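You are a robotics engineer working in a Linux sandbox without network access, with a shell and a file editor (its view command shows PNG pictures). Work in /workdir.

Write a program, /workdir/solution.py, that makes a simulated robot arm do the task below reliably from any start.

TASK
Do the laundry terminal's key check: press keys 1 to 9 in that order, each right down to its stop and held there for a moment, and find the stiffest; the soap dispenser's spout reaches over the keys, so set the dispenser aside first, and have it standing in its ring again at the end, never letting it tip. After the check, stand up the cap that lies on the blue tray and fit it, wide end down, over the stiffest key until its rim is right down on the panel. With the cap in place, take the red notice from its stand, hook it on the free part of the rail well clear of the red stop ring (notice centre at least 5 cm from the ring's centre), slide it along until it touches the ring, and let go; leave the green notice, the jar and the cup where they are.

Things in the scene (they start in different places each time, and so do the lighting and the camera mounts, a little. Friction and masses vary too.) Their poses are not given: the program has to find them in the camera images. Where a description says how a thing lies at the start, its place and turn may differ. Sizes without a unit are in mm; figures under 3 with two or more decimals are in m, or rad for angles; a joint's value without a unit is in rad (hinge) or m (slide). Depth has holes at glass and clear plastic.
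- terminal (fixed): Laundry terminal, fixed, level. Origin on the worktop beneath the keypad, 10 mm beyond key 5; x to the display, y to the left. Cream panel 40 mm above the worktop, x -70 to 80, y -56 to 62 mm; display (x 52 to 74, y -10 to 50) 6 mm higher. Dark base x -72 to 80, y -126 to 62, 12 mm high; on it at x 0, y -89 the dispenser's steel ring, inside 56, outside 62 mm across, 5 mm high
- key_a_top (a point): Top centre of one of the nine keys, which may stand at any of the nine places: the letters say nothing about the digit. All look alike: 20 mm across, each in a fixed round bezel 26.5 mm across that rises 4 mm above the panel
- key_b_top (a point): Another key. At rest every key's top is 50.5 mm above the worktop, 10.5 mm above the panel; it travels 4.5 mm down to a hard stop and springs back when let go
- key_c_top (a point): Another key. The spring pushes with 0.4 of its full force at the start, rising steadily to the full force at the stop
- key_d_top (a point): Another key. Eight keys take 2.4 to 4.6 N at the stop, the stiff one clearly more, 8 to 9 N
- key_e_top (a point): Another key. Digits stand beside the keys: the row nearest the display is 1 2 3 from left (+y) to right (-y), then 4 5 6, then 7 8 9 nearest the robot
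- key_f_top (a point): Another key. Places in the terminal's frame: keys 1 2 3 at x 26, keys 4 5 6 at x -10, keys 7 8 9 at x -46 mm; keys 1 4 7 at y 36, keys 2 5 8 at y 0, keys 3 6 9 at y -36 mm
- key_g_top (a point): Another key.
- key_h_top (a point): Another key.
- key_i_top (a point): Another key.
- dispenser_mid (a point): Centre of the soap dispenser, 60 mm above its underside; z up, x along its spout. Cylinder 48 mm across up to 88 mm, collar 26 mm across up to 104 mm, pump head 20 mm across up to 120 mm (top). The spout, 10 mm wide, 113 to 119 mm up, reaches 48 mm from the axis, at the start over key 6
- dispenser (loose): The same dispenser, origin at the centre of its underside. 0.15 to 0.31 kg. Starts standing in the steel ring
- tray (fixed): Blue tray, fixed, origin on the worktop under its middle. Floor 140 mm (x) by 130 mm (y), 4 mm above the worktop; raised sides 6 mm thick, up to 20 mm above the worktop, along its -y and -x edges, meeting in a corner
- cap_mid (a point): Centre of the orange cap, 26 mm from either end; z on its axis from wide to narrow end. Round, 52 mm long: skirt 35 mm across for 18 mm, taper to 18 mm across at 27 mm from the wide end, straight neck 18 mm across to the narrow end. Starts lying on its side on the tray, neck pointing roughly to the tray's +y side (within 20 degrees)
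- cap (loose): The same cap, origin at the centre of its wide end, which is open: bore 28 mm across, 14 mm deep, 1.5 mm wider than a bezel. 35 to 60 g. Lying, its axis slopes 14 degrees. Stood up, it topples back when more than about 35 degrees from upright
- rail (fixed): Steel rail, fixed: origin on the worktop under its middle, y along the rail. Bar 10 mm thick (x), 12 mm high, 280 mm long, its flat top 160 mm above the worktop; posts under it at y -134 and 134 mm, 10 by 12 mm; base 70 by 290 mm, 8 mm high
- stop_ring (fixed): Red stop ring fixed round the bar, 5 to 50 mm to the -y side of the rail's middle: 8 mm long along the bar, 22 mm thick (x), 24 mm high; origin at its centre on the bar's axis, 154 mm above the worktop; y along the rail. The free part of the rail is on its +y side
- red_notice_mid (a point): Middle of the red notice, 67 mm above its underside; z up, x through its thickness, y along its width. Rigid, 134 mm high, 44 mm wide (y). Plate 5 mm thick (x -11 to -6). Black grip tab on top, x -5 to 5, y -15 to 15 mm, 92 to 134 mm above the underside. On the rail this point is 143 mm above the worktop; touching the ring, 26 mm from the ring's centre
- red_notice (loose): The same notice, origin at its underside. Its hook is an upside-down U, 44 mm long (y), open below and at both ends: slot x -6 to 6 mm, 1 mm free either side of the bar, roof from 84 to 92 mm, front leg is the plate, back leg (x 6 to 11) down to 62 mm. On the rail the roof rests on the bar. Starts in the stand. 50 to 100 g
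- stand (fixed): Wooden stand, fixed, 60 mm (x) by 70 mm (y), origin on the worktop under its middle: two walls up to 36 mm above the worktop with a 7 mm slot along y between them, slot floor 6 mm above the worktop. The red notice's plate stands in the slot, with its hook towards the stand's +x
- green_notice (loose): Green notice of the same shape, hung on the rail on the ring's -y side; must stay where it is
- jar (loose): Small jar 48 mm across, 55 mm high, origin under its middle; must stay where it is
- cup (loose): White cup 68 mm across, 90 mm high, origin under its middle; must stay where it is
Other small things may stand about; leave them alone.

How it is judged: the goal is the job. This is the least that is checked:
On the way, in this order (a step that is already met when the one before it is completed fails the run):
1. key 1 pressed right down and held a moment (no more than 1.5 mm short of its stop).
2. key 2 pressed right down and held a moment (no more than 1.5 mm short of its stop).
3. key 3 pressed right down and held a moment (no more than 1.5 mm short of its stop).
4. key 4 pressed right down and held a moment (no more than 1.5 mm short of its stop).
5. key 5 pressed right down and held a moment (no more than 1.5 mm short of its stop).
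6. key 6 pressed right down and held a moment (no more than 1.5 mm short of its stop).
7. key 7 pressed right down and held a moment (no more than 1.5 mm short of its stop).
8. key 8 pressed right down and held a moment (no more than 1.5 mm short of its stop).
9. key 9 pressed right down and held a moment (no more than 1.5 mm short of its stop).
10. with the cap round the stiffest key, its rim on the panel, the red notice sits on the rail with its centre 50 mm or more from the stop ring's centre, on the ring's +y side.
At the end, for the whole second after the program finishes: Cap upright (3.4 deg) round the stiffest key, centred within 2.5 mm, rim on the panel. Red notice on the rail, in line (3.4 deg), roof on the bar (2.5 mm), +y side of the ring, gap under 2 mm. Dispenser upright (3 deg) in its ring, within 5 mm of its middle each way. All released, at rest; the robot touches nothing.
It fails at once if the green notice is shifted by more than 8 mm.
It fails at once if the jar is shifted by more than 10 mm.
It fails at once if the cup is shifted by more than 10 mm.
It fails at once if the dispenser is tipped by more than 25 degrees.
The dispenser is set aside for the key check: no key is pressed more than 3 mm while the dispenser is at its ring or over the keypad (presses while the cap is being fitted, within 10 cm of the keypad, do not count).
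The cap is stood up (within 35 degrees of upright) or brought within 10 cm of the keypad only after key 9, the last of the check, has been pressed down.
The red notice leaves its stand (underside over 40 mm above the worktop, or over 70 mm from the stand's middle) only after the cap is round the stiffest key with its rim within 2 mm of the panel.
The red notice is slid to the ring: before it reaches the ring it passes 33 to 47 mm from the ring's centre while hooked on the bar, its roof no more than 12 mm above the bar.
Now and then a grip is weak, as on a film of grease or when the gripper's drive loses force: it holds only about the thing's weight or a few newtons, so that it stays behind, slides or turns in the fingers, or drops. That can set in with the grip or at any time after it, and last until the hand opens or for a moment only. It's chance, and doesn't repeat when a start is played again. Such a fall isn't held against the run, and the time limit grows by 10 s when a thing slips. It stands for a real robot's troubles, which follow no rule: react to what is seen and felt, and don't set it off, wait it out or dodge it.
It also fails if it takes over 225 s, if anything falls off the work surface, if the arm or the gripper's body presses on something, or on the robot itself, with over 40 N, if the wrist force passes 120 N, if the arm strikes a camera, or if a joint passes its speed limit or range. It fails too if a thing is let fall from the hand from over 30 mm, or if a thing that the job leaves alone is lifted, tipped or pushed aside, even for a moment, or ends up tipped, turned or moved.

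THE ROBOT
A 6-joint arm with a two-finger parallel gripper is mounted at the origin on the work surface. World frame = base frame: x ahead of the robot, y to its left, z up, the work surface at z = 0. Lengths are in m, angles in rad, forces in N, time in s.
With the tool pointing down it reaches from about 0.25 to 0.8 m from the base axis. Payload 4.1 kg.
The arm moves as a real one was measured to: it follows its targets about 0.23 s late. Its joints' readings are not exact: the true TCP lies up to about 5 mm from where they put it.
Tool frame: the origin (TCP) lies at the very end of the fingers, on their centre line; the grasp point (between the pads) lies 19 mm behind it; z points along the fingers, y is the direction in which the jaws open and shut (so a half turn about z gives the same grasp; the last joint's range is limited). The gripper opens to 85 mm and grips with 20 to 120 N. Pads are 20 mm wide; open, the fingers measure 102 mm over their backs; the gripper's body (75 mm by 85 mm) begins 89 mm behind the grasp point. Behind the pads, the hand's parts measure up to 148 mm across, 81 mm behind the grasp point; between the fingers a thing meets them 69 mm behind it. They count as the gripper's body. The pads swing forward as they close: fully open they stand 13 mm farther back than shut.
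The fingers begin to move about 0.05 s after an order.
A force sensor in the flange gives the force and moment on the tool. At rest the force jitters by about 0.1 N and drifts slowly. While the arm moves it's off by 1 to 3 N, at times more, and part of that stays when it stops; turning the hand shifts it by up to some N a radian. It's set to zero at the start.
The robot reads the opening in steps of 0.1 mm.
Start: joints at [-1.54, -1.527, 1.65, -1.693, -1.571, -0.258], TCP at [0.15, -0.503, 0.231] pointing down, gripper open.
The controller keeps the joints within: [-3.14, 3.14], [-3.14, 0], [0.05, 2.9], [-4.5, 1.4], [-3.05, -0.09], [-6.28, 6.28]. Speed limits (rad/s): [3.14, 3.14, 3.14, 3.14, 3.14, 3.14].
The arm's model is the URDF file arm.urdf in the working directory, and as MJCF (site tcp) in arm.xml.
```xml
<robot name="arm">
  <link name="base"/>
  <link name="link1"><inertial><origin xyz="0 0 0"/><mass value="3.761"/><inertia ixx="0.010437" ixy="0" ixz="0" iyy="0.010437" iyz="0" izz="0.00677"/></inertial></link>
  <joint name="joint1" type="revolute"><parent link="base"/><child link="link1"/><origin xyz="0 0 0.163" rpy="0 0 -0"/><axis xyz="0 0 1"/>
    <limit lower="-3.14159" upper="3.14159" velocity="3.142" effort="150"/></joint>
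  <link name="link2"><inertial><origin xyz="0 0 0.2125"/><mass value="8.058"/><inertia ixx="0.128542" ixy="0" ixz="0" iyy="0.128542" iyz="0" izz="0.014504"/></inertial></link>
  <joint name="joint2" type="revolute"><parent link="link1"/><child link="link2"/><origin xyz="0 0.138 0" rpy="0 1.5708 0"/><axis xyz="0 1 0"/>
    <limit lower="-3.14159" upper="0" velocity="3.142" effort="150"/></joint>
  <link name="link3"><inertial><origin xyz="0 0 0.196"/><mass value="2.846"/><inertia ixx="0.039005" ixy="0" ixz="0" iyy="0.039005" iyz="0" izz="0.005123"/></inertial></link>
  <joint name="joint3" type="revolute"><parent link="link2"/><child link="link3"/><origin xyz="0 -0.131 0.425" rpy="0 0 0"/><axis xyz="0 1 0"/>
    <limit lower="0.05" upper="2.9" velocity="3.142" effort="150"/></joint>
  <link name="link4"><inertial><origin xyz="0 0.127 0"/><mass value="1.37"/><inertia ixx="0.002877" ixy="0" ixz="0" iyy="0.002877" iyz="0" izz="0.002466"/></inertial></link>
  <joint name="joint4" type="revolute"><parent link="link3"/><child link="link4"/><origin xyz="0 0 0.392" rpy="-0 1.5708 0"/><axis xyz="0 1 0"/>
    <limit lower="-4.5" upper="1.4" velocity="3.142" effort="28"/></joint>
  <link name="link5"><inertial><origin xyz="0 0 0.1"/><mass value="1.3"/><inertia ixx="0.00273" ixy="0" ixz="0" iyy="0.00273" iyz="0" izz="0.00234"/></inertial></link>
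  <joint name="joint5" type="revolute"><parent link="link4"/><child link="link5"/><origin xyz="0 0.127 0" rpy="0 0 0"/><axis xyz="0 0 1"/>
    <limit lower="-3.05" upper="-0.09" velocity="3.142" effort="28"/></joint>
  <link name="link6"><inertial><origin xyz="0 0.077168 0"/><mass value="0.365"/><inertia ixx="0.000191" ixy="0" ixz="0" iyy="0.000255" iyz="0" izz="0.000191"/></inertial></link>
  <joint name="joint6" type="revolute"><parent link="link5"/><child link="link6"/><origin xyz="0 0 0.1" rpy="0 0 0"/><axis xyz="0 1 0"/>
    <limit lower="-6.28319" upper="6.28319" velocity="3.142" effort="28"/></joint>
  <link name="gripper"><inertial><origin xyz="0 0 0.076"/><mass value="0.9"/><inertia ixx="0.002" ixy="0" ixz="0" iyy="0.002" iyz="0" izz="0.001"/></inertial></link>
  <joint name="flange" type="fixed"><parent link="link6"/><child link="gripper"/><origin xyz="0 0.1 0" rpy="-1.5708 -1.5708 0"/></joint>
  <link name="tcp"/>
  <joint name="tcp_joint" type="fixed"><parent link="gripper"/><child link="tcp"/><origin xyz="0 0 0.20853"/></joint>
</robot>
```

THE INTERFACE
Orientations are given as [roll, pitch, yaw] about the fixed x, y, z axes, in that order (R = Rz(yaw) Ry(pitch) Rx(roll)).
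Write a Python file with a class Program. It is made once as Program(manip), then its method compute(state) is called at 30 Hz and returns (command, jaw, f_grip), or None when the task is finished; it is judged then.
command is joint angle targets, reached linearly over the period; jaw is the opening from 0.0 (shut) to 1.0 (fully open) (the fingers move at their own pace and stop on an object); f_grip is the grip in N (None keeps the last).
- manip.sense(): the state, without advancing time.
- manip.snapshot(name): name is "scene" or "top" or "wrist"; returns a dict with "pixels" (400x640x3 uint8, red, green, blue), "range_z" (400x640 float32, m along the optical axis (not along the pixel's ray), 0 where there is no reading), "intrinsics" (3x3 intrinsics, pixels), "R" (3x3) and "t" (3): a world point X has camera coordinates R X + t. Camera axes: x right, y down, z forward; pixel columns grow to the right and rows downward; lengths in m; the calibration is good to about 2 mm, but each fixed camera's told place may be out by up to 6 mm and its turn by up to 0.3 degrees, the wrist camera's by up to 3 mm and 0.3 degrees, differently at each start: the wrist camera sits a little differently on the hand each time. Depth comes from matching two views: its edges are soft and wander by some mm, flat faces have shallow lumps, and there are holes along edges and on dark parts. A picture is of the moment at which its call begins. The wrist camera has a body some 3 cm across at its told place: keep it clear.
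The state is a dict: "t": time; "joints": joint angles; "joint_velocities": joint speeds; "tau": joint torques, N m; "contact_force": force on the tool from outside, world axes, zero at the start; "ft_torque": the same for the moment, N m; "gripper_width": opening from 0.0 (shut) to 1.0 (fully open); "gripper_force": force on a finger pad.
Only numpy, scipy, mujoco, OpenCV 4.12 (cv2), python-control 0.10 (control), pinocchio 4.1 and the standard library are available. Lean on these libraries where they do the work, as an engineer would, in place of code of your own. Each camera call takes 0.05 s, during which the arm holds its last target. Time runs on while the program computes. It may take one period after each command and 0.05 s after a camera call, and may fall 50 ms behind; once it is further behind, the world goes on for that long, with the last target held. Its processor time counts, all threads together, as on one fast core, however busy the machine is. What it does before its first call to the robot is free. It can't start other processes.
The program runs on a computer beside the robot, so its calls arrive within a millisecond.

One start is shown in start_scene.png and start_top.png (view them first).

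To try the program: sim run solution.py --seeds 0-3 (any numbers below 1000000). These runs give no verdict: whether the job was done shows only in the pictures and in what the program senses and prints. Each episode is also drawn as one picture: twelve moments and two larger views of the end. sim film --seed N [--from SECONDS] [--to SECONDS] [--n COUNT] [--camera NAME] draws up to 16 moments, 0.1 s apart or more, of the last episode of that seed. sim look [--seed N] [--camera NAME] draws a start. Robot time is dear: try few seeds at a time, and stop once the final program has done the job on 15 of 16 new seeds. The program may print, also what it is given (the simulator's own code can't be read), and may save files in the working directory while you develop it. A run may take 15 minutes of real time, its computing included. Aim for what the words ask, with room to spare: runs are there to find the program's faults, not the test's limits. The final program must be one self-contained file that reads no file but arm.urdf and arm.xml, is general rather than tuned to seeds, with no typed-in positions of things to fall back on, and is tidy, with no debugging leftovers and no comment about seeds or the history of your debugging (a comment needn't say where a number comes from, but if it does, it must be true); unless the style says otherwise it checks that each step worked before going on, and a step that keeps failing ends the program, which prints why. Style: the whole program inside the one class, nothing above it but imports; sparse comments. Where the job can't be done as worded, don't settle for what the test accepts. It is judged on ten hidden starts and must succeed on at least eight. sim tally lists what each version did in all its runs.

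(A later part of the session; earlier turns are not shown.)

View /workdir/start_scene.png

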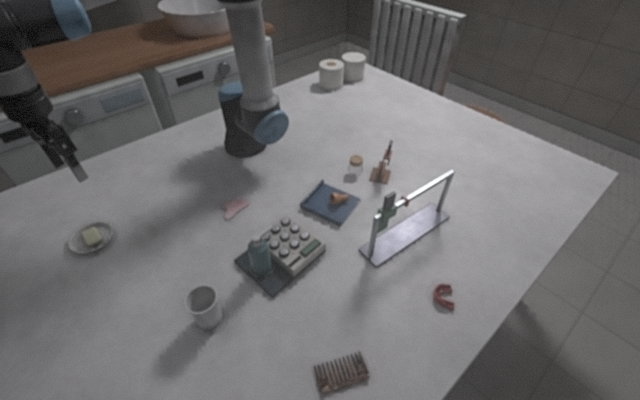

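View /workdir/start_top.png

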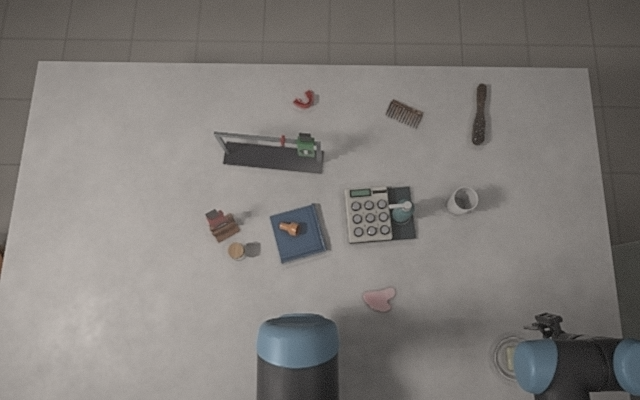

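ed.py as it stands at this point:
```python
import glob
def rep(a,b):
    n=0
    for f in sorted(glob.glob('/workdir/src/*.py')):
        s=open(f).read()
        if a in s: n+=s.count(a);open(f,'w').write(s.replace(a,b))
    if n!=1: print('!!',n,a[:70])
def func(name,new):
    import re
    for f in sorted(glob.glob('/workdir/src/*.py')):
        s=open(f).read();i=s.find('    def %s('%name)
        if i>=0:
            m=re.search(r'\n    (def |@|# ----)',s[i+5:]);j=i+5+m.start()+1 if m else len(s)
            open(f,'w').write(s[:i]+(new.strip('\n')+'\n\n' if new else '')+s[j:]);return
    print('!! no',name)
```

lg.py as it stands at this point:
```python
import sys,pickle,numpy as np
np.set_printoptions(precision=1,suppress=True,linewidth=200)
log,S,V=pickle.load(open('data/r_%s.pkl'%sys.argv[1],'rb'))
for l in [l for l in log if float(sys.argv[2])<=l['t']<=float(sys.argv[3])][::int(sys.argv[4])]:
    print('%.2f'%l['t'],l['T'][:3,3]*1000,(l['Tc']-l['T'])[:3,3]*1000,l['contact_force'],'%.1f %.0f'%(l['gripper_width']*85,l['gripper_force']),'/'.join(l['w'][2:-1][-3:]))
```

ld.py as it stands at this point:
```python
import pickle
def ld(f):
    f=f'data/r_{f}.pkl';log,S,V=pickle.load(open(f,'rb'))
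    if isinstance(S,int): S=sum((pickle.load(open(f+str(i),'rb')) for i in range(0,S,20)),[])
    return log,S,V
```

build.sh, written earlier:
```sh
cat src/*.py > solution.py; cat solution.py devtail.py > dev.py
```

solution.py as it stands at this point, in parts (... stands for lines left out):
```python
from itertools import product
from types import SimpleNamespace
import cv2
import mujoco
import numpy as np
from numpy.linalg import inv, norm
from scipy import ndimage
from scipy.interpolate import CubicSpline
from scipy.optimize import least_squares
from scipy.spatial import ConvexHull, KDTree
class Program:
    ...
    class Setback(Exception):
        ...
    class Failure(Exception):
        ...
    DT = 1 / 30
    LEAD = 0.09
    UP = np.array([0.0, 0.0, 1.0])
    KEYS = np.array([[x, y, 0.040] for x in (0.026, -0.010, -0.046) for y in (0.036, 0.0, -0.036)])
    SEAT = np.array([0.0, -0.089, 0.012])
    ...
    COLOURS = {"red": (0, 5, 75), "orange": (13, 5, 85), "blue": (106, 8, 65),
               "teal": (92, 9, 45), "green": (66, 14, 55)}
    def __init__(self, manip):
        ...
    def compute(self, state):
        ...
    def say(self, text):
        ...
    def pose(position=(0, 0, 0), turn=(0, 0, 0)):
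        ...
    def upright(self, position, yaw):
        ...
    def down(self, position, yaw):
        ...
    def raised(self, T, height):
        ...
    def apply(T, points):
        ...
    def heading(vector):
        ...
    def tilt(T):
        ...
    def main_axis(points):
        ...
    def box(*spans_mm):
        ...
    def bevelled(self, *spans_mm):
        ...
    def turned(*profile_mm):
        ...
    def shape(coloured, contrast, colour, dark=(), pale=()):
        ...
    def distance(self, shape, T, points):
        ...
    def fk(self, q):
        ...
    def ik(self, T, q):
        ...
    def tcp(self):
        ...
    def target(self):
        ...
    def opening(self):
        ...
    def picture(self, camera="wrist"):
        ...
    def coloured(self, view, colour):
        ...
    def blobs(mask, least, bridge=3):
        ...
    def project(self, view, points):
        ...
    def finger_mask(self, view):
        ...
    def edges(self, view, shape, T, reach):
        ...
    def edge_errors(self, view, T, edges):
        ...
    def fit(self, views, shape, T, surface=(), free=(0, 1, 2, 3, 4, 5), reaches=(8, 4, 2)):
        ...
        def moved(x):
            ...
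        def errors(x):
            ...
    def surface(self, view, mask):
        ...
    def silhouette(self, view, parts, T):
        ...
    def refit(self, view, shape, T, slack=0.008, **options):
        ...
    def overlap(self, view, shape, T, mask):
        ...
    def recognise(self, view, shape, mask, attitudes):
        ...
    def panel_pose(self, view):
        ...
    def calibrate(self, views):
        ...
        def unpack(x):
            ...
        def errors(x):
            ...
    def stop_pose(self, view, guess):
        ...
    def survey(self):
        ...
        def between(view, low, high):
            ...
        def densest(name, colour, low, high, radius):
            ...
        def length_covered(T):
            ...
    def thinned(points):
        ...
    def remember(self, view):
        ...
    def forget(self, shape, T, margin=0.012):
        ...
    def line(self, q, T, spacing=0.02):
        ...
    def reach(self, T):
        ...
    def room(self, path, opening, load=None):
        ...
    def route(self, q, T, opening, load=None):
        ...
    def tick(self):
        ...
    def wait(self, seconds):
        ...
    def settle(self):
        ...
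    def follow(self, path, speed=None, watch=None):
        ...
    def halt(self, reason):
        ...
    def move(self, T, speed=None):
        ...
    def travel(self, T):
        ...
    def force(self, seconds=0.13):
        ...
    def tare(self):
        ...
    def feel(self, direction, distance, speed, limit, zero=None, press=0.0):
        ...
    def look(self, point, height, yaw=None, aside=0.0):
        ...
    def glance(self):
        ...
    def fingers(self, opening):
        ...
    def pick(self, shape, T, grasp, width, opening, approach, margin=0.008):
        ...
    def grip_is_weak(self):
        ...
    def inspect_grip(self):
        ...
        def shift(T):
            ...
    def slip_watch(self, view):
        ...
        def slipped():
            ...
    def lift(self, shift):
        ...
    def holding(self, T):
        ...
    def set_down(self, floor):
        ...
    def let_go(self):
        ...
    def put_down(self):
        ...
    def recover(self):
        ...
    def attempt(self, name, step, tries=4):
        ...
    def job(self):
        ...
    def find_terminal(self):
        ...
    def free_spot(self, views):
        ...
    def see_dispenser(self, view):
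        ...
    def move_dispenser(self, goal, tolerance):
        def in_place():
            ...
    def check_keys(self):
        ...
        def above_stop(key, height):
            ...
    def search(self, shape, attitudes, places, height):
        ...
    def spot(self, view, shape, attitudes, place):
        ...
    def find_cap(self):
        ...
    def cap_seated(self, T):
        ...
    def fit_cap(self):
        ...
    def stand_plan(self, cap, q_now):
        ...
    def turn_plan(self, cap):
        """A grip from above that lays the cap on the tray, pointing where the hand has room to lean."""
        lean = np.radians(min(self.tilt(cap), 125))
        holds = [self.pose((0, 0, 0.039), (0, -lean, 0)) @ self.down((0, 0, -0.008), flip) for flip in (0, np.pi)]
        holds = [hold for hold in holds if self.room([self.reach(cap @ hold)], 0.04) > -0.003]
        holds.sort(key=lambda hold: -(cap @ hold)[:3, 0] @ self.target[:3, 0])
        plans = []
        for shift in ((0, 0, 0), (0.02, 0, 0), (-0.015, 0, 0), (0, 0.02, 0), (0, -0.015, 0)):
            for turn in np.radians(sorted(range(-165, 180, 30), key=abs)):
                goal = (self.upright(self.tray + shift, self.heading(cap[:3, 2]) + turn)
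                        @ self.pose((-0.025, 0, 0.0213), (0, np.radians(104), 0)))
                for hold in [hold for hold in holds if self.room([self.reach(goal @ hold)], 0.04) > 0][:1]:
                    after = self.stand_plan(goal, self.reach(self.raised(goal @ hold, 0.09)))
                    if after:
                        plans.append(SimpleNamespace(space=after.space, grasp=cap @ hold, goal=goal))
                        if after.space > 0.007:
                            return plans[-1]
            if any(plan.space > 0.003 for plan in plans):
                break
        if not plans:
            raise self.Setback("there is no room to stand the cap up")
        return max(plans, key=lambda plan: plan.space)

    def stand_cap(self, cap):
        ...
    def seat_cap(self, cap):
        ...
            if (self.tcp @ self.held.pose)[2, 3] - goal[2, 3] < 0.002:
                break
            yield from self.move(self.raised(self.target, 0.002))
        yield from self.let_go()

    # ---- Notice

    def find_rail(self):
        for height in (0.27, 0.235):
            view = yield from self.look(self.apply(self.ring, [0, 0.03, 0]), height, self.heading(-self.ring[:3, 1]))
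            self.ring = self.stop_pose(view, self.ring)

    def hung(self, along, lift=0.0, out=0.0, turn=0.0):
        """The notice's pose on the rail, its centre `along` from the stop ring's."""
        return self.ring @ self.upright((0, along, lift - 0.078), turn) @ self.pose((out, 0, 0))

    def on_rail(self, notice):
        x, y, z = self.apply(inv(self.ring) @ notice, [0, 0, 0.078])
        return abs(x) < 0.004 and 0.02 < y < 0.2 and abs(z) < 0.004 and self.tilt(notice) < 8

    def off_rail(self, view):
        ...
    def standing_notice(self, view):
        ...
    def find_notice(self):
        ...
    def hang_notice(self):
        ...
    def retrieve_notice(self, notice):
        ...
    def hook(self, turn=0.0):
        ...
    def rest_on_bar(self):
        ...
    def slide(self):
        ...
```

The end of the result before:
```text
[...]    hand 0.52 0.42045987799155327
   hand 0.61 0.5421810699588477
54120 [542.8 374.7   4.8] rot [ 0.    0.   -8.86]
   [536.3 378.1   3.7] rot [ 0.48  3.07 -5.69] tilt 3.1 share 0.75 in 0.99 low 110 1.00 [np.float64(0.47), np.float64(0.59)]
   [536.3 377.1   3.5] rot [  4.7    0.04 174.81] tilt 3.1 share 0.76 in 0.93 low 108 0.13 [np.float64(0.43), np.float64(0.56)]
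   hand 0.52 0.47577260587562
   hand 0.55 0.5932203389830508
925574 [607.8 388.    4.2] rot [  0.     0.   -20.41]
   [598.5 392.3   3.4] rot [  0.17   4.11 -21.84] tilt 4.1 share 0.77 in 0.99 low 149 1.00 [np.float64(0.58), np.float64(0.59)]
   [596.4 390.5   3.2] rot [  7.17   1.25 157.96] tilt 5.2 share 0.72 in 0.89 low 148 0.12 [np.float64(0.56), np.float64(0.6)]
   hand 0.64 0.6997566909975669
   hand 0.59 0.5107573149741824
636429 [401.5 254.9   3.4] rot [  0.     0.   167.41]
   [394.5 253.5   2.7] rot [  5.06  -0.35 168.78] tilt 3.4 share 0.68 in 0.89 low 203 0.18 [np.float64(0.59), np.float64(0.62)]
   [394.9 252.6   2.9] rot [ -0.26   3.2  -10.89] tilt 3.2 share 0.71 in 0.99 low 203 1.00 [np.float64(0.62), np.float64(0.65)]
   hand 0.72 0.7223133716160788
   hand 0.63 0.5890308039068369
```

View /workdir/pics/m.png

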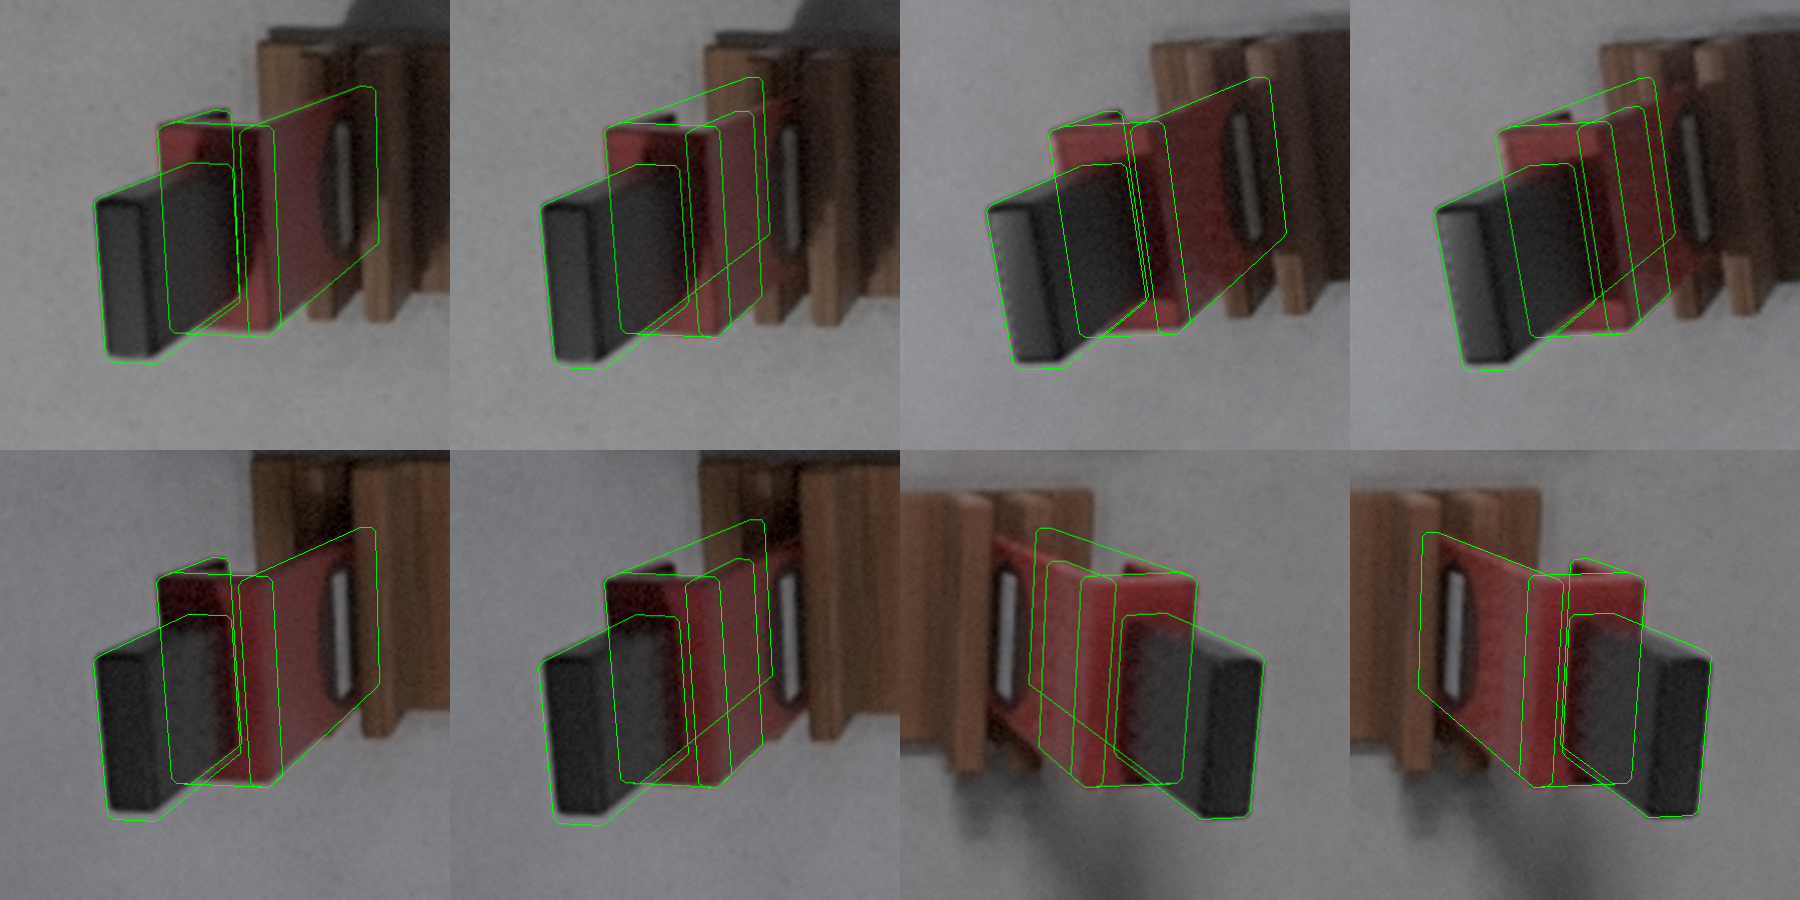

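```bash
cd /workdir; python - <<'E'
from ed import *
func('find_rail','''
    def find_rail(self):
        for height in (0.27, 0.235, 0.255, 0.24):
            view = yield from self.look(self.apply(self.ring, [0, 0.03, 0]), height, self.heading(-self.ring[:3, 1]))
            before, self.ring = self.ring, self.stop_pose(view, self.ring)
            if height < 0.27 and norm((self.ring - before)[:3, 3]) < 0.0015:
                return
        raise self.Setback("the views of the stop ring disagree")
''')
rep("after.space > 0.007","after.space > 0.0055")
E
sh build.sh; rm data/p_* data/start*; time sim run dev.py --seeds 1,3,4,5 > out.txt; cat out.txt
```

```text
seed 1: ran (136.54 s, 1.86 s of it while the program computed)
  peaks (forces smoothed over 0.04 s; joint_speed as a share of its limit): {'wrist_N': 17.01, 'joint_speed': 0.68}
  printed:
    [  7.2 s] #5 mount [0.8 0.5 0.1] r[-0.1  0.   0. ] term [ 568.6 -180.8    0.3] r[ 0.1  0.  10.8]
    [  8.4 s] #6 bottle [ -0.1 -87.2  11.7] r[-0.1  0.  94.3]
    [ 11.6 s] #7 grip d [-1.1  0.5 -0.7] r[0. 0. 0.] w 44.7 f 61
    [ 14.4 s] #8 grip d [0.2 0.4 0.1] r[0. 0. 0.] w 44.7 f 61
    [ 16.4 s] #8 feel True 2.9 of 6.0
    [ 17.8 s] #9 bottle [  59.9 -174.    -0.1] r[-0.1  0.  89.5]
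    [ 50.0 s] #9 key forces [6.8 1.8 3.4 2.3 3.9 3.  2.8 2.2 3. ] N, the stiffest is key 1
    [ 51.5 s] #10 recog [491.4  55.   23.7] tilt 104.0 hd 24 score 0.77
    [ 56.7 s] #11 grip d [ 0.5  1.2 -0.7] r[0. 0. 0.] w 14.4 f 40
    [ 58.2 s] #12 grip d [-0.7 -0.1 -0.1] r[0. 0. 0.] w 14.4 f 40
    [ 60.1 s] #12 feel True 2.7 of 6.0
    [ 62.1 s] #13 recog [479.9  36.5  23. ] tilt 103.0 hd 70 score 0.82
    [ 66.4 s] #14 grip d [-0.2  0.2 -0.9] r[0. 0. 0.] w 14.1 f 40
    [ 69.6 s] #15 grip d [0.  0.3 0.1] r[0. 0. 0.] w 14.1 f 40
    [ 71.4 s] #15 feel True 2.1 of 6.0
    [ 73.9 s] #16 recog [484.4  59.8   2.8] tilt 0.6 hd 65 score 0.81
    [ 77.6 s] #17 grip d [-0.2  0.3 -0.1] r[0. 0. 0.] w 14.8 f 39
    [ 79.3 s] #18 grip d [0.2 0.4 0. ] r[0. 0. 0.] w 14.8 f 39
    [ 82.0 s] #18 feel True 6.0 of 8.0
    [ 83.5 s] #19 recog [ 587.5 -140.5   38.7] tilt 0.4 hd 60 score 0.79
    [ 83.5 s] #19 seat miss [ 0.7 -0.5 -0.2] mountz 1.5
    [ 85.2 s] #20 bottle [  60.8 -174.1    0. ] r[-0.1  0.  90.1]
    [ 89.0 s] #21 grip d [ -1.    1.  -25.9] r[0. 0. 0.] w 47.3 f 4
    [ 89.0 s] #21 putting the dispenser back: the grip does not hold
    [ 90.2 s] #21 feel False 2.9 of 3.0
    [ 92.1 s] #22 bottle [  60.6 -174.1   -0.2] r[-0.1  0.  88.5]
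    [ 95.7 s] #23 grip d [-2.   0.6 -0.4] r[-0.   0.8  0. ] w 44.8 f 61
    [ 98.4 s] #24 grip d [ 0.2 -0.2 -0. ] r[0. 0. 0.] w 44.8 f 61
    [100.1 s] #24 feel True 2.8 of 6.0
    [101.6 s] #25 bottle [  0.2 -87.9  11.7] r[-0.1  0.  89.4]
    [105.9 s] #26 ring [666.4  73.1 152.2] r[ 0.   0.  -1.2]
    [106.8 s] #27 ring [666.6  73.1 152.4] r[ 0.   0.  -1.1]
    [109.6 s] #29 on_rail? [-136.6  276.8  -70.8] r[ 0.6  3.3 -5.2]
    [113.6 s] #30 grip d [  1.    4.9 -13.3] r[ 2.  0. -0.] w 10.2 f 2
    [113.6 s] #30 hanging the notice: the grip does not hold
    [115.3 s] #30 feel False 8.7 of 8.8
    [117.9 s] #32 on_rail? [-137.6  276.3  -71. ] r[ 0.4  3.9 -5.1]
    [121.7 s] #33 grip d [-0.2  0.7  0.5] r[0. 0. 0.] w 7.6 f 50
    [122.8 s] #33 on_rail? [-137.6  276.3  -71. ] r[ 0.4  3.9 -5.1]
    [124.6 s] #34 grip d [0.9 0.5 0. ] r[0. 0. 0.] w 7.6 f 49
    [126.3 s] #34 feel False 15.9 of 16.0
    [128.3 s] #34 feel False 8.1 of 8.0
    [130.2 s] #34 feel True 2.7 of 7.0
    [130.3 s] #35 grip d [-0.9 -0.6 -0.1] r[0. 0. 0.] w 7.6 f 50
    [130.3 s] #35 on_rail? [-0.8 48.4  0.2] r[ 0. -0.  0.]
    [133.7 s] #35 feel True 4.1 of 9.0
    [135.1 s] #36 on_rail? [-1.7 -0.3 -0.4] r[-0.   0.8  1.3]
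    [135.1 s] #36 done
    data/r_54120.pkl 37 snaps; wall 800 in snaps 93 compute 4.5
seed 3: ran (132.37 s, 0.88 s of it while the program computed)
  peaks (forces smoothed over 0.04 s; joint_speed as a share of its limit): {'wrist_N': 16.71, 'joint_speed': 0.67}
  printed:
    [  7.2 s] #5 mount [-0.6 -1.8  0.3] r[-0.3  0.1  0. ] term [ 576.6 -225.5    1.3] r[0.1 0.  1.4]
    [  8.3 s] #6 bottle [  1.2 -88.5  11.8] r[-0.1  0.1 93.7]
    [ 11.6 s] #7 grip d [-0.7  0.6 -0.9] r[0. 0. 0.] w 44.7 f 61
    [ 15.2 s] #8 grip d [-0.6 -0.   0.3] r[0. 0. 0.] w 44.7 f 61
    [ 17.1 s] #8 feel True 2.9 of 6.0
    [ 18.5 s] #9 bottle [-119.7 -159.2   -0.2] r[-0.1  0.1 88.7]
    [ 50.8 s] #9 key forces [1.8 3.5 2.9 2.2 2.2 3.5 2.3 6.7 3. ] N, the stiffest is key 8
    [ 52.3 s] #10 recog [484.4  30.3  23.4] tilt 104.0 hd 13 score 0.80
    [ 57.5 s] #11 grip d [ 1.5  0.1 -1.7] r[0. 0. 0.] w 14.4 f 40
    [ 59.1 s] #12 grip d [-0.3  1.2  0.5] r[0. 0. 0.] w 14.4 f 40
    [ 61.3 s] #12 feel True 4.3 of 6.0
    [ 63.3 s] #13 recog [453.9 -12.4  23.1] tilt 103.2 hd 54 score 0.87
    [ 67.5 s] #14 grip d [-0.   0.9 -1.1] r[0. 0. 0.] w 14.0 f 40
    [ 71.5 s] #15 grip d [-0.9 -0.4  0.6] r[0. 0. 0.] w 14.0 f 40
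    [ 73.2 s] #15 feel True 1.5 of 6.0
    [ 76.2 s] #16 recog [470.2   5.5   2.8] tilt 0.3 hd 62 score 0.84
    [ 80.1 s] #17 grip d [ -0.6   0.5 -19.8] r[-0.   1.5  0. ] w 17.5 f 1
    [ 80.1 s] #17 fitting the cap: the grip does not hold
    [ 81.6 s] #17 feel False 6.5 of 6.5
    [ 83.3 s] #18 recog [470.3   5.2   2.6] tilt 0.8 hd 121 score 0.84
    [ 86.9 s] #19 grip d [-0.2  0.5 -0.1] r[0. 0. 0.] w 14.8 f 39
    [ 89.1 s] #20 grip d [ 0.1 -0.2 -0.1] r[0. 0. 0.] w 14.8 f 39
    [ 91.7 s] #20 feel True 6.1 of 8.0
    [ 93.3 s] #21 recog [ 530.  -227.3   38.5] tilt 0.6 hd 77 score 0.86
    [ 93.3 s] #21 seat miss [-0.  -0.3 -0.2] mountz 2.9
    [ 95.0 s] #22 bottle [-117.5 -158.     0.2] r[-0.1  0.1 89. ]
    [ 98.6 s] #23 grip d [-1.7  0.8 -1. ] r[0. 0. 0.] w 44.8 f 61
    [102.1 s] #24 grip d [ 0.5 -0.2 -0.1] r[0. 0. 0.] w 44.8 f 61
    [103.9 s] #24 feel True 3.3 of 6.0
    [105.3 s] #25 bottle [  0.6 -88.1  11.7] r[-0.1  0.1 90.2]
    [109.4 s] #26 ring [663.6  42.6 152. ] r[0.  0.  5.4]
    [110.4 s] #27 ring [663.9  41.  152. ] r[0.  0.  5.5]
    [111.0 s] #28 ring [664.  41. 152.] r[0.  0.  5.1]
    [114.1 s] #30 on_rail? [-247.7  252.9  -70.6] r[  0.3   3.3 -11.5]
    [118.0 s] #31 grip d [0.4 1.  0.3] r[0. 0. 0.] w 7.6 f 49
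    [118.5 s] #31 on_rail? [-247.7  252.9  -70.6] r[  0.3   3.3 -11.5]
    [120.5 s] #32 grip d [-0.1 -0.1 -0. ] r[0. 0. 0.] w 7.6 f 49
    [122.2 s] #32 feel False 15.9 of 16.0
    [124.2 s] #32 feel False 8.1 of 8.0
    [126.1 s] #32 feel True 2.7 of 7.0
    [126.2 s] #33 grip d [ 0.   0.1 -0. ] r[0. 0. 0.] w 7.6 f 50
    [126.2 s] #33 on_rail? [ 0.1 49.1  0.3] r[-0. -0. -0.]
    [129.5 s] #33 feel True 3.9 of 9.0
    [131.0 s] #34 on_rail? [ 0.4 -0.9 -0. ] r[ 0.   0.1 -1.1]
    [131.0 s] #34 done
    data/r_646203.pkl 35 snaps; wall 779 in snaps 97 compute 3.7
seed 4: ran (115.3 s, 0.6 s of it while the program computed)
  peaks (forces smoothed over 0.04 s; joint_speed as a share of its limit): {'wrist_N': 17.3, 'joint_speed': 0.67}
  printed:
    [  7.0 s] #5 mount [-0.9 -1.6  0.2] r[-0.2  0.1  0. ] term [ 456.4 -271.8   -2.3] r[  0.1   0.  -11.1]
    [  8.1 s] #6 bottle [  3.2 -86.6  11.6] r[-0.1  0.1 93.8]
    [ 11.4 s] #7 grip d [-1.3  0.5 -0.5] r[0. 0. 0.] w 44.9 f 62
    [ 14.6 s] #8 grip d [-0.3  0.   0.1] r[0. 0. 0.] w 44.9 f 62
    [ 16.5 s] #8 feel True 2.7 of 6.0
    [ 17.9 s] #9 bottle [  40.7 -203.6   -0.1] r[-0.1  0.1 88.7]
    [ 49.3 s] #9 key forces [3.7 2.8 2.  2.5 2.7 7.3 2.7 3.1 3.3] N, the stiffest is key 6
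    [ 51.1 s] #10 recog [537.4 134.   23.4] tilt 104.3 hd -169 score 0.81
    [ 51.9 s] #11 recog [536.8 134.4  23. ] tilt 103.8 hd -170 score 0.79
    [ 57.5 s] #12 grip d [-0.7 -0.8  0. ] r[0. 0. 0.] w 14.2 f 40
    [ 62.6 s] #13 grip d [-0.1  0.7 -0.3] r[0. 0. 0.] w 14.2 f 40
    [ 64.4 s] #13 feel True 2.8 of 6.0
    [ 67.0 s] #14 recog [480.6  82.1   2.3] tilt 0.4 hd -12 score 0.83
    [ 70.6 s] #15 grip d [-0.2  0.6  0.1] r[0. 0. 0.] w 14.8 f 39
    [ 72.9 s] #16 grip d [ 0.1 -0.4 -0.1] r[0. 0. 0.] w 14.8 f 39
    [ 75.5 s] #16 feel True 6.1 of 8.0
    [ 77.1 s] #17 recog [ 439.6 -305.7   38.5] tilt 0.8 hd 69 score 0.89
    [ 77.1 s] #17 seat miss [-0.  -0.6 -0.2] mountz -0.9
    [ 78.7 s] #18 bottle [  39.  -203.7    0.2] r[-0.1  0.1 88.8]
    [ 82.3 s] #19 grip d [-1.3  0.5 -0.9] r[ 0.   0.6 -0. ] w 44.8 f 61
    [ 85.5 s] #20 grip d [ 0.3 -0.   0. ] r[0. 0. 0.] w 44.8 f 61
    [ 87.2 s] #20 feel True 2.9 of 6.0
    [ 88.6 s] #21 bottle [  0.6 -87.3  11.4] r[-0.1  0.1 90.7]
    [ 93.0 s] #22 ring [678.   40.1 152. ] r[ 0.   0.  -5.8]
    [ 94.0 s] #23 ring [677.9  40.2 152.2] r[ 0.   0.  -6.3]
    [ 97.2 s] #25 on_rail? [-217.   305.7  -71. ] r[-0.5  3.5 32.8]
    [101.0 s] #26 grip d [0.4 0.5 0. ] r[0. 0. 0.] w 7.6 f 50
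    [101.5 s] #26 on_rail? [-217.   305.7  -71. ] r[-0.5  3.5 32.8]
    [103.6 s] #27 grip d [-0.2  0.3  0.3] r[0. 0. 0.] w 7.6 f 50
    [105.2 s] #27 feel False 15.9 of 16.0
    [107.2 s] #27 feel False 8.0 of 8.0
    [109.2 s] #27 feel True 2.8 of 7.0
    [109.3 s] #28 grip d [0.  0.3 0.2] r[0. 0. 0.] w 7.6 f 50
    [109.3 s] #28 on_rail? [ 0.  49.3  0.4] r[ 0. -0. -0.]
    [112.5 s] #28 feel True 3.4 of 9.0
    [113.9 s] #29 on_rail? [ 1.  -0.8  0.1] r[-0.  -0.2 -0.1]
    [113.9 s] #29 done
    data/r_473417.pkl 30 snaps; wall 633 in snaps 94 compute 3.1
seed 5: ran (131.03 s, 1.4 s of it while the program computed)
  peaks (forces smoothed over 0.04 s; joint_speed as a share of its limit): {'wrist_N': 15.84, 'joint_speed': 0.68}
  printed:
    [  7.5 s] #5 mount [-2.6 -2.6  0.2] r[-0.1  0.   0. ] term [ 639.4 -171.1   -1.1] r[ 0.1 -0.  -6.2]
    [  8.6 s] #6 bottle [ -0.5 -86.4  11.7] r[-0.1  0.1 95.4]
    [ 11.9 s] #7 grip d [-1.2  0.6 -1. ] r[0. 0. 0.] w 44.8 f 61
    [ 14.3 s] #8 grip d [-0.5  0.3  0.2] r[0. 0. 0.] w 44.8 f 61
    [ 16.3 s] #8 feel True 3.1 of 6.0
    [ 17.7 s] #9 bottle [  20.5 -173.9   -0.3] r[-0.1  0.1 89.3]
    [ 50.4 s] #9 key forces [2.3 2.  2.7 3.1 3.8 2.1 2.1 6.7 3.2] N, the stiffest is key 8
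    [ 51.8 s] #10 recog [521.1  81.9  23.2] tilt 103.9 hd -48 score 0.80
    [ 56.9 s] #11 grip d [ 0.7 -0.7 -0.4] r[0. 0. 0.] w 14.4 f 40
    [ 61.5 s] #12 grip d [ 0.1 -0.   0. ] r[0. 0. 0.] w 14.4 f 40
    [ 63.6 s] #12 feel True 4.1 of 6.0
    [ 65.3 s] #13 recog [519.5   2.6  23.4] tilt 105.3 hd 117 score 0.78
    [ 72.4 s] #14 grip d [-1.5  0.7 -1.3] r[0. 0. 0.] w 14.2 f 40
    [ 75.3 s] #15 grip d [ 0.2  0.3 -0.2] r[0. 0. 0.] w 14.2 f 40
    [ 77.1 s] #15 feel True 2.4 of 6.0
    [ 79.9 s] #16 recog [509.3  24.6   2.8] tilt 0.9 hd 4 score 0.82
    [ 88.7 s] #17 grip d [-0.5  0.6 -0.9] r[0. 0. 0.] w 14.8 f 39
    [ 90.4 s] #18 grip d [ 0.2  0.5 -0. ] r[0. 0. 0.] w 14.8 f 39
    [ 93.2 s] #18 feel True 6.7 of 8.0
    [ 94.7 s] #19 recog [ 593.5 -167.4   38.6] tilt 0.6 hd 66 score 0.84
    [ 94.7 s] #19 seat miss [ 1.  -0.6 -0.2] mountz 0.2
    [ 96.3 s] #20 bottle [  21.2 -172.1   -0.3] r[-0.1  0.1 89.4]
    [ 99.9 s] #21 grip d [-2.2  1.  -0.8] r[0. 0. 0.] w 44.9 f 61
    [102.6 s] #22 grip d [ 0.4 -0.5  0.1] r[0. 0. 0.] w 44.8 f 61
    [104.4 s] #22 feel True 3.4 of 6.0
    [105.8 s] #23 bottle [  0.8 -88.3  11.6] r[-0.1  0.1 90.1]
    [109.8 s] #24 ring [671.8 146.2 151.9] r[0.  0.  5.4]
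    [110.9 s] #25 ring [671.  146.3 152.1] r[0.  0.  5.5]
    [113.4 s] #27 on_rail? [-99.9  63.7 -70.7] r[  0.5   3.8 -18.4]
    [117.2 s] #28 grip d [ 1.1  0.6 -0.1] r[0. 0. 0.] w 7.6 f 49
    [117.8 s] #28 on_rail? [-99.9  63.7 -70.7] r[  0.5   3.8 -18.4]
    [119.2 s] #29 grip d [-0.8  0.7  0.2] r[0. 0. 0.] w 7.6 f 49
    [120.9 s] #29 feel False 15.9 of 16.0
    [122.9 s] #29 feel False 8.1 of 8.0
    [124.8 s] #29 feel True 2.9 of 7.0
    [124.9 s] #30 grip d [-0.6 -0.2  0. ] r[0. 0. 0.] w 7.6 f 50
    [124.9 s] #30 on_rail? [-0.5 48.8  0.1] r[ 0. -0.  0.]
    [128.2 s] #30 feel True 3.9 of 9.0
    [129.6 s] #31 on_rail? [ 0.5 -0.9 -0.1] r[ 0.  -0.5 -0.2]
    [129.6 s] #31 done
    data/r_452627.pkl 32 snaps; wall 679 in snaps 88 compute 3.6
seed 1 drawn, picture: /workdir/pics/film_14_1.png
seed 3 drawn, picture: /workdir/pics/film_14_3.png
seed 4 drawn, picture: /workdir/pics/film_14_4.png
seed 5 drawn, picture: /workdir/pics/film_14_5.png
4 run

real	13m42.746s
user	0m0.059s
sys	0m0.043s
```

View /workdir/pics/film_14_5.png

```bash
cd /workdir; python lg.py 452627 79.9 88.7 14; python lg.py 54120 112.2 115.5 4; python - <<'E'
from ld import *
import collections,numpy as np
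log=ld('452627')[0];c=collections.Counter()
for a,b in zip(log,log[1:]):
    w=[x for i,x in enumerate(a['w'][2:]) if x!='tick' and x not in a['w'][2:][:i]];c['/'.join(w[:3])]+=b['t']-a['t']
for k,v in c.most_common(30): print('%.1f'%v,k)
E
```

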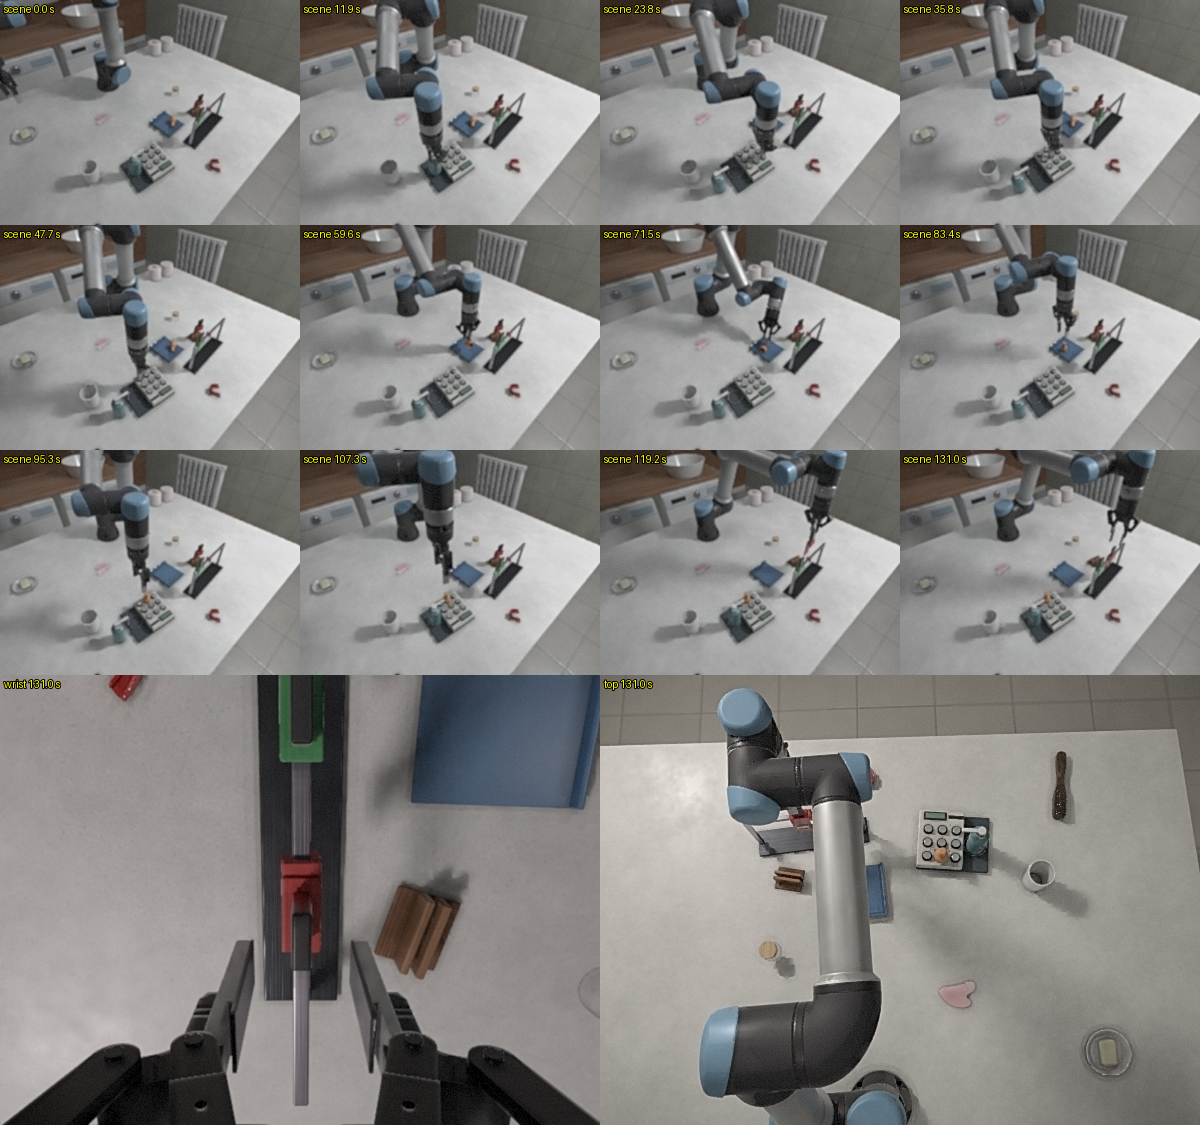

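```text
79.91 [500.2   1.1 115. ] [ 0. -0.  0.] [-0.  -6.1  0.1] 85.0 0 fit_cap/seat_cap/pick
80.42 [500.2   1.1 115. ] [ 0. -0.  0.] [ 0.  -6.   0.1] 45.0 0 pick/travel/follow
80.89 [500.2   1.2 115. ] [0.  0.1 0. ] [-0.1 -5.6  0.2] 45.0 0 pick/travel/follow
81.36 [500.4   1.7 115. ] [ 0.1  0.4 -0. ] [ 0.9 -6.7 -0.3] 45.0 0 pick/travel/follow
81.83 [501.    3.2 115. ] [ 0.3  0.7 -0. ] [ 3.  -6.6 -0.8] 45.0 0 pick/travel/follow
82.29 [502.    5.6 115. ] [0.4 1.  0. ] [ 2.8 -4.9 -0.5] 45.0 0 pick/travel/follow
82.76 [503.3   8.8 115. ] [ 0.5  1.2 -0. ] [ 2.4 -2.4  1.1] 45.0 0 pick/travel/follow
83.22 [504.8  12.5 115. ] [0.5 1.3 0. ] [ 2.6 -1.1  1.7] 45.0 0 pick/travel/follow
83.69 [506.3  16.2 115. ] [0.5 1.2 0. ] [-0.5 -0.   0.4] 45.0 0 pick/travel/follow
84.16 [507.7  19.5 115. ] [0.4 1.  0. ] [-3.  -3.8 -0.3] 45.0 0 pick/travel/follow
84.62 [508.7  22.1 115. ] [ 0.3  0.7 -0. ] [-3.1 -6.  -0.5] 45.0 0 pick/travel/follow
85.09 [509.4  23.8 115. ] [ 0.1  0.4 -0. ] [-0.1 -7.6  0.4] 45.0 0 pick/travel/follow
85.56 [509.7  24.5 115. ] [0.  0.1 0. ] [-0.1 -6.5  0. ] 45.0 0 pick/travel/follow
86.03 [509.9  24.6 113.1] [ -0.2   0.  -19.8] [-0.  -6.   1.7] 45.0 0 pick/travel/follow
86.49 [509.9  24.5  72. ] [ -0.2   0.  -19.2] [ 0.6 -6.2  1. ] 45.0 0 pick/move/follow
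86.96 [509.6  24.6  33.3] [ 0.1  0.  -0.5] [ 0.  -6.3 -0.1] 45.0 0 seat_cap/pick/settle
87.42 [509.7  24.6  32.8] [ 0. -0. -0.] [ 0.5 -6.3  0.2] 26.0 0 fit_cap/seat_cap/pick
87.89 [509.9  24.6  33. ] [-0.2  0.  -0.3] [-0.9 -6.2  4.3] 14.8 39 fit_cap/seat_cap/pick
88.36 [509.8  24.6  46.7] [-0.1  0.   6. ] [ 0.8 -5.4  1.1] 14.8 39 inspect_grip/settle/wait
112.22 [541.6 376.9 105.4] [0. 0. 0.] [-1.3 -1.   0.5] 18.0 0 hang_notice/pick
112.35 [541.6 376.9 105.4] [ 0. -0.  0.] [-1.4 -0.7  0.5] 18.0 0 hang_notice
112.48 [541.6 376.9 105.4] [ 0. -0.  0.] [-1.4 -0.8  0.8] 14.5 0 hang_notice
112.62 [541.6 376.9 105.4] [ 0.1 -0.  -0. ] [-3.2 -1.4  4.6] 9.3 15 hang_notice
112.75 [541.5 376.9 105.6] [ 0.1 -0.1 -0.2] [-3.4 -1.5  3.8] 7.6 50 hang_notice/pick
112.88 [541.4 376.9 105.6] [ 0.2 -0.1 -0.2] [-4.6 -0.7  0.2] 8.8 27 hang_notice/pick
113.02 [541.5 376.9 105.4] [ 0.2 -0.   0.1] [-2.  -0.7  0.4] 10.3 2 hang_notice/pick
113.15 [541.4 376.9 105.5] [ 0.6 -0.1  7.5] [-2.3 -0.5 -0.3] 10.3 2 lift/move/follow
113.28 [541.7 376.7 111.4] [ 0.7 -0.1  9. ] [-1.6 -0.8 -0.9] 10.3 1 lift/move/follow
113.42 [542.5 376.7 119. ] [-0.  -0.1  1.4] [-2.3 -1.1 -0.4] 10.3 2 inspect_grip/settle/wait
113.55 [542.4 376.7 120.1] [ 0.  -0.   0.3] [-1.9 -1.  -0.4] 10.2 2 inspect_grip/inspect_grip/settle
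114.15 [542.4 376.7 120.4] [ 0.1 -0.   0. ] [-2.  -0.7 -0.5] 10.2 2 tare/settle/wait
114.28 [542.4 376.6 120.3] [ 0.1 -0.   0.1] [-1.9 -0.5 -0.4] 10.2 2 feel/tare/force
114.42 [542.4 376.6 120.3] [ 0.1  0.  -1.1] [-1.9 -0.8 -0.1] 10.2 2 put_down/feel/feel
114.55 [542.4 376.6 119.4] [ 0.  -0.  -1.8] [-1.9 -1.1 -0.1] 10.2 2 put_down/feel/feel
114.68 [542.4 376.7 117.9] [ 0.  -0.  -1.9] [-2.7 -1.   0.3] 10.2 2 put_down/feel/feel
114.82 [542.4 376.7 116.3] [ 0.1 -0.  -1.9] [-2.8 -0.9  0.7] 10.2 3 put_down/feel/feel
114.95 [542.4 376.7 114.7] [ 0.1 -0.  -1.9] [-2.  -1.   0.5] 10.3 2 put_down/feel/feel
115.08 [542.4 376.7 113.1] [ 0.1 -0.  -1.5] [-2.1 -0.9  0.8] 10.4 2 put_down/feel/feel
115.22 [542.4 376.6 111.9] [ 0.1 -0.  -0.2] [-2.4 -0.8  0.6] 10.4 2 put_down/feel/feel
115.35 [542.3 376.7 111.7] [ 0.1 -0.  -0. ] [-2.4 -0.7  0.7] 10.4 2 recover/let_go
115.48 [542.5 376.6 111.6] [ 0. -0. -0.] [-1.3 -0.7  0.5] 21.2 0 recover/let_go
10.3 fit_cap/stand_cap/pick
9.8 check_keys/move/follow
8.1 fit_cap/seat_cap/pick
7.4 check_keys/feel
6.8 fit_cap/stand_cap/travel
6.1 find_terminal/look/travel
5.2 fit_cap/find_cap/search
4.9 check_keys/tare/settle
4.8 move_dispenser/follow
4.5 find_rail/look/travel
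4.2 check_keys/wait
3.0 fit_cap/stand_cap/set_down
2.9 hang_notice/hook/feel
2.7 move_dispenser/set_down/feel
2.6 move_dispenser/pick/move
2.5 hang_notice/find_notice/look
2.4 check_keys/tare/force
2.4 check_keys/feel/wait
2.2 fit_cap/seat_cap/feel
2.0 move_dispenser/look/travel
1.9 fit_cap/stand_cap/lift
1.8 hang_notice/slide/feel
1.7 hang_notice/slide/move
1.5 fit_cap/stand_cap/let_go
1.5 hang_notice/hook/rest_on_bar
1.4 fit_cap/seat_cap/travel
1.4 find_terminal/look/glance
1.3 check_keys/travel/follow
1.3 move_dispenser/pick/fingers
1.2 hang_notice/pick/fingers
```

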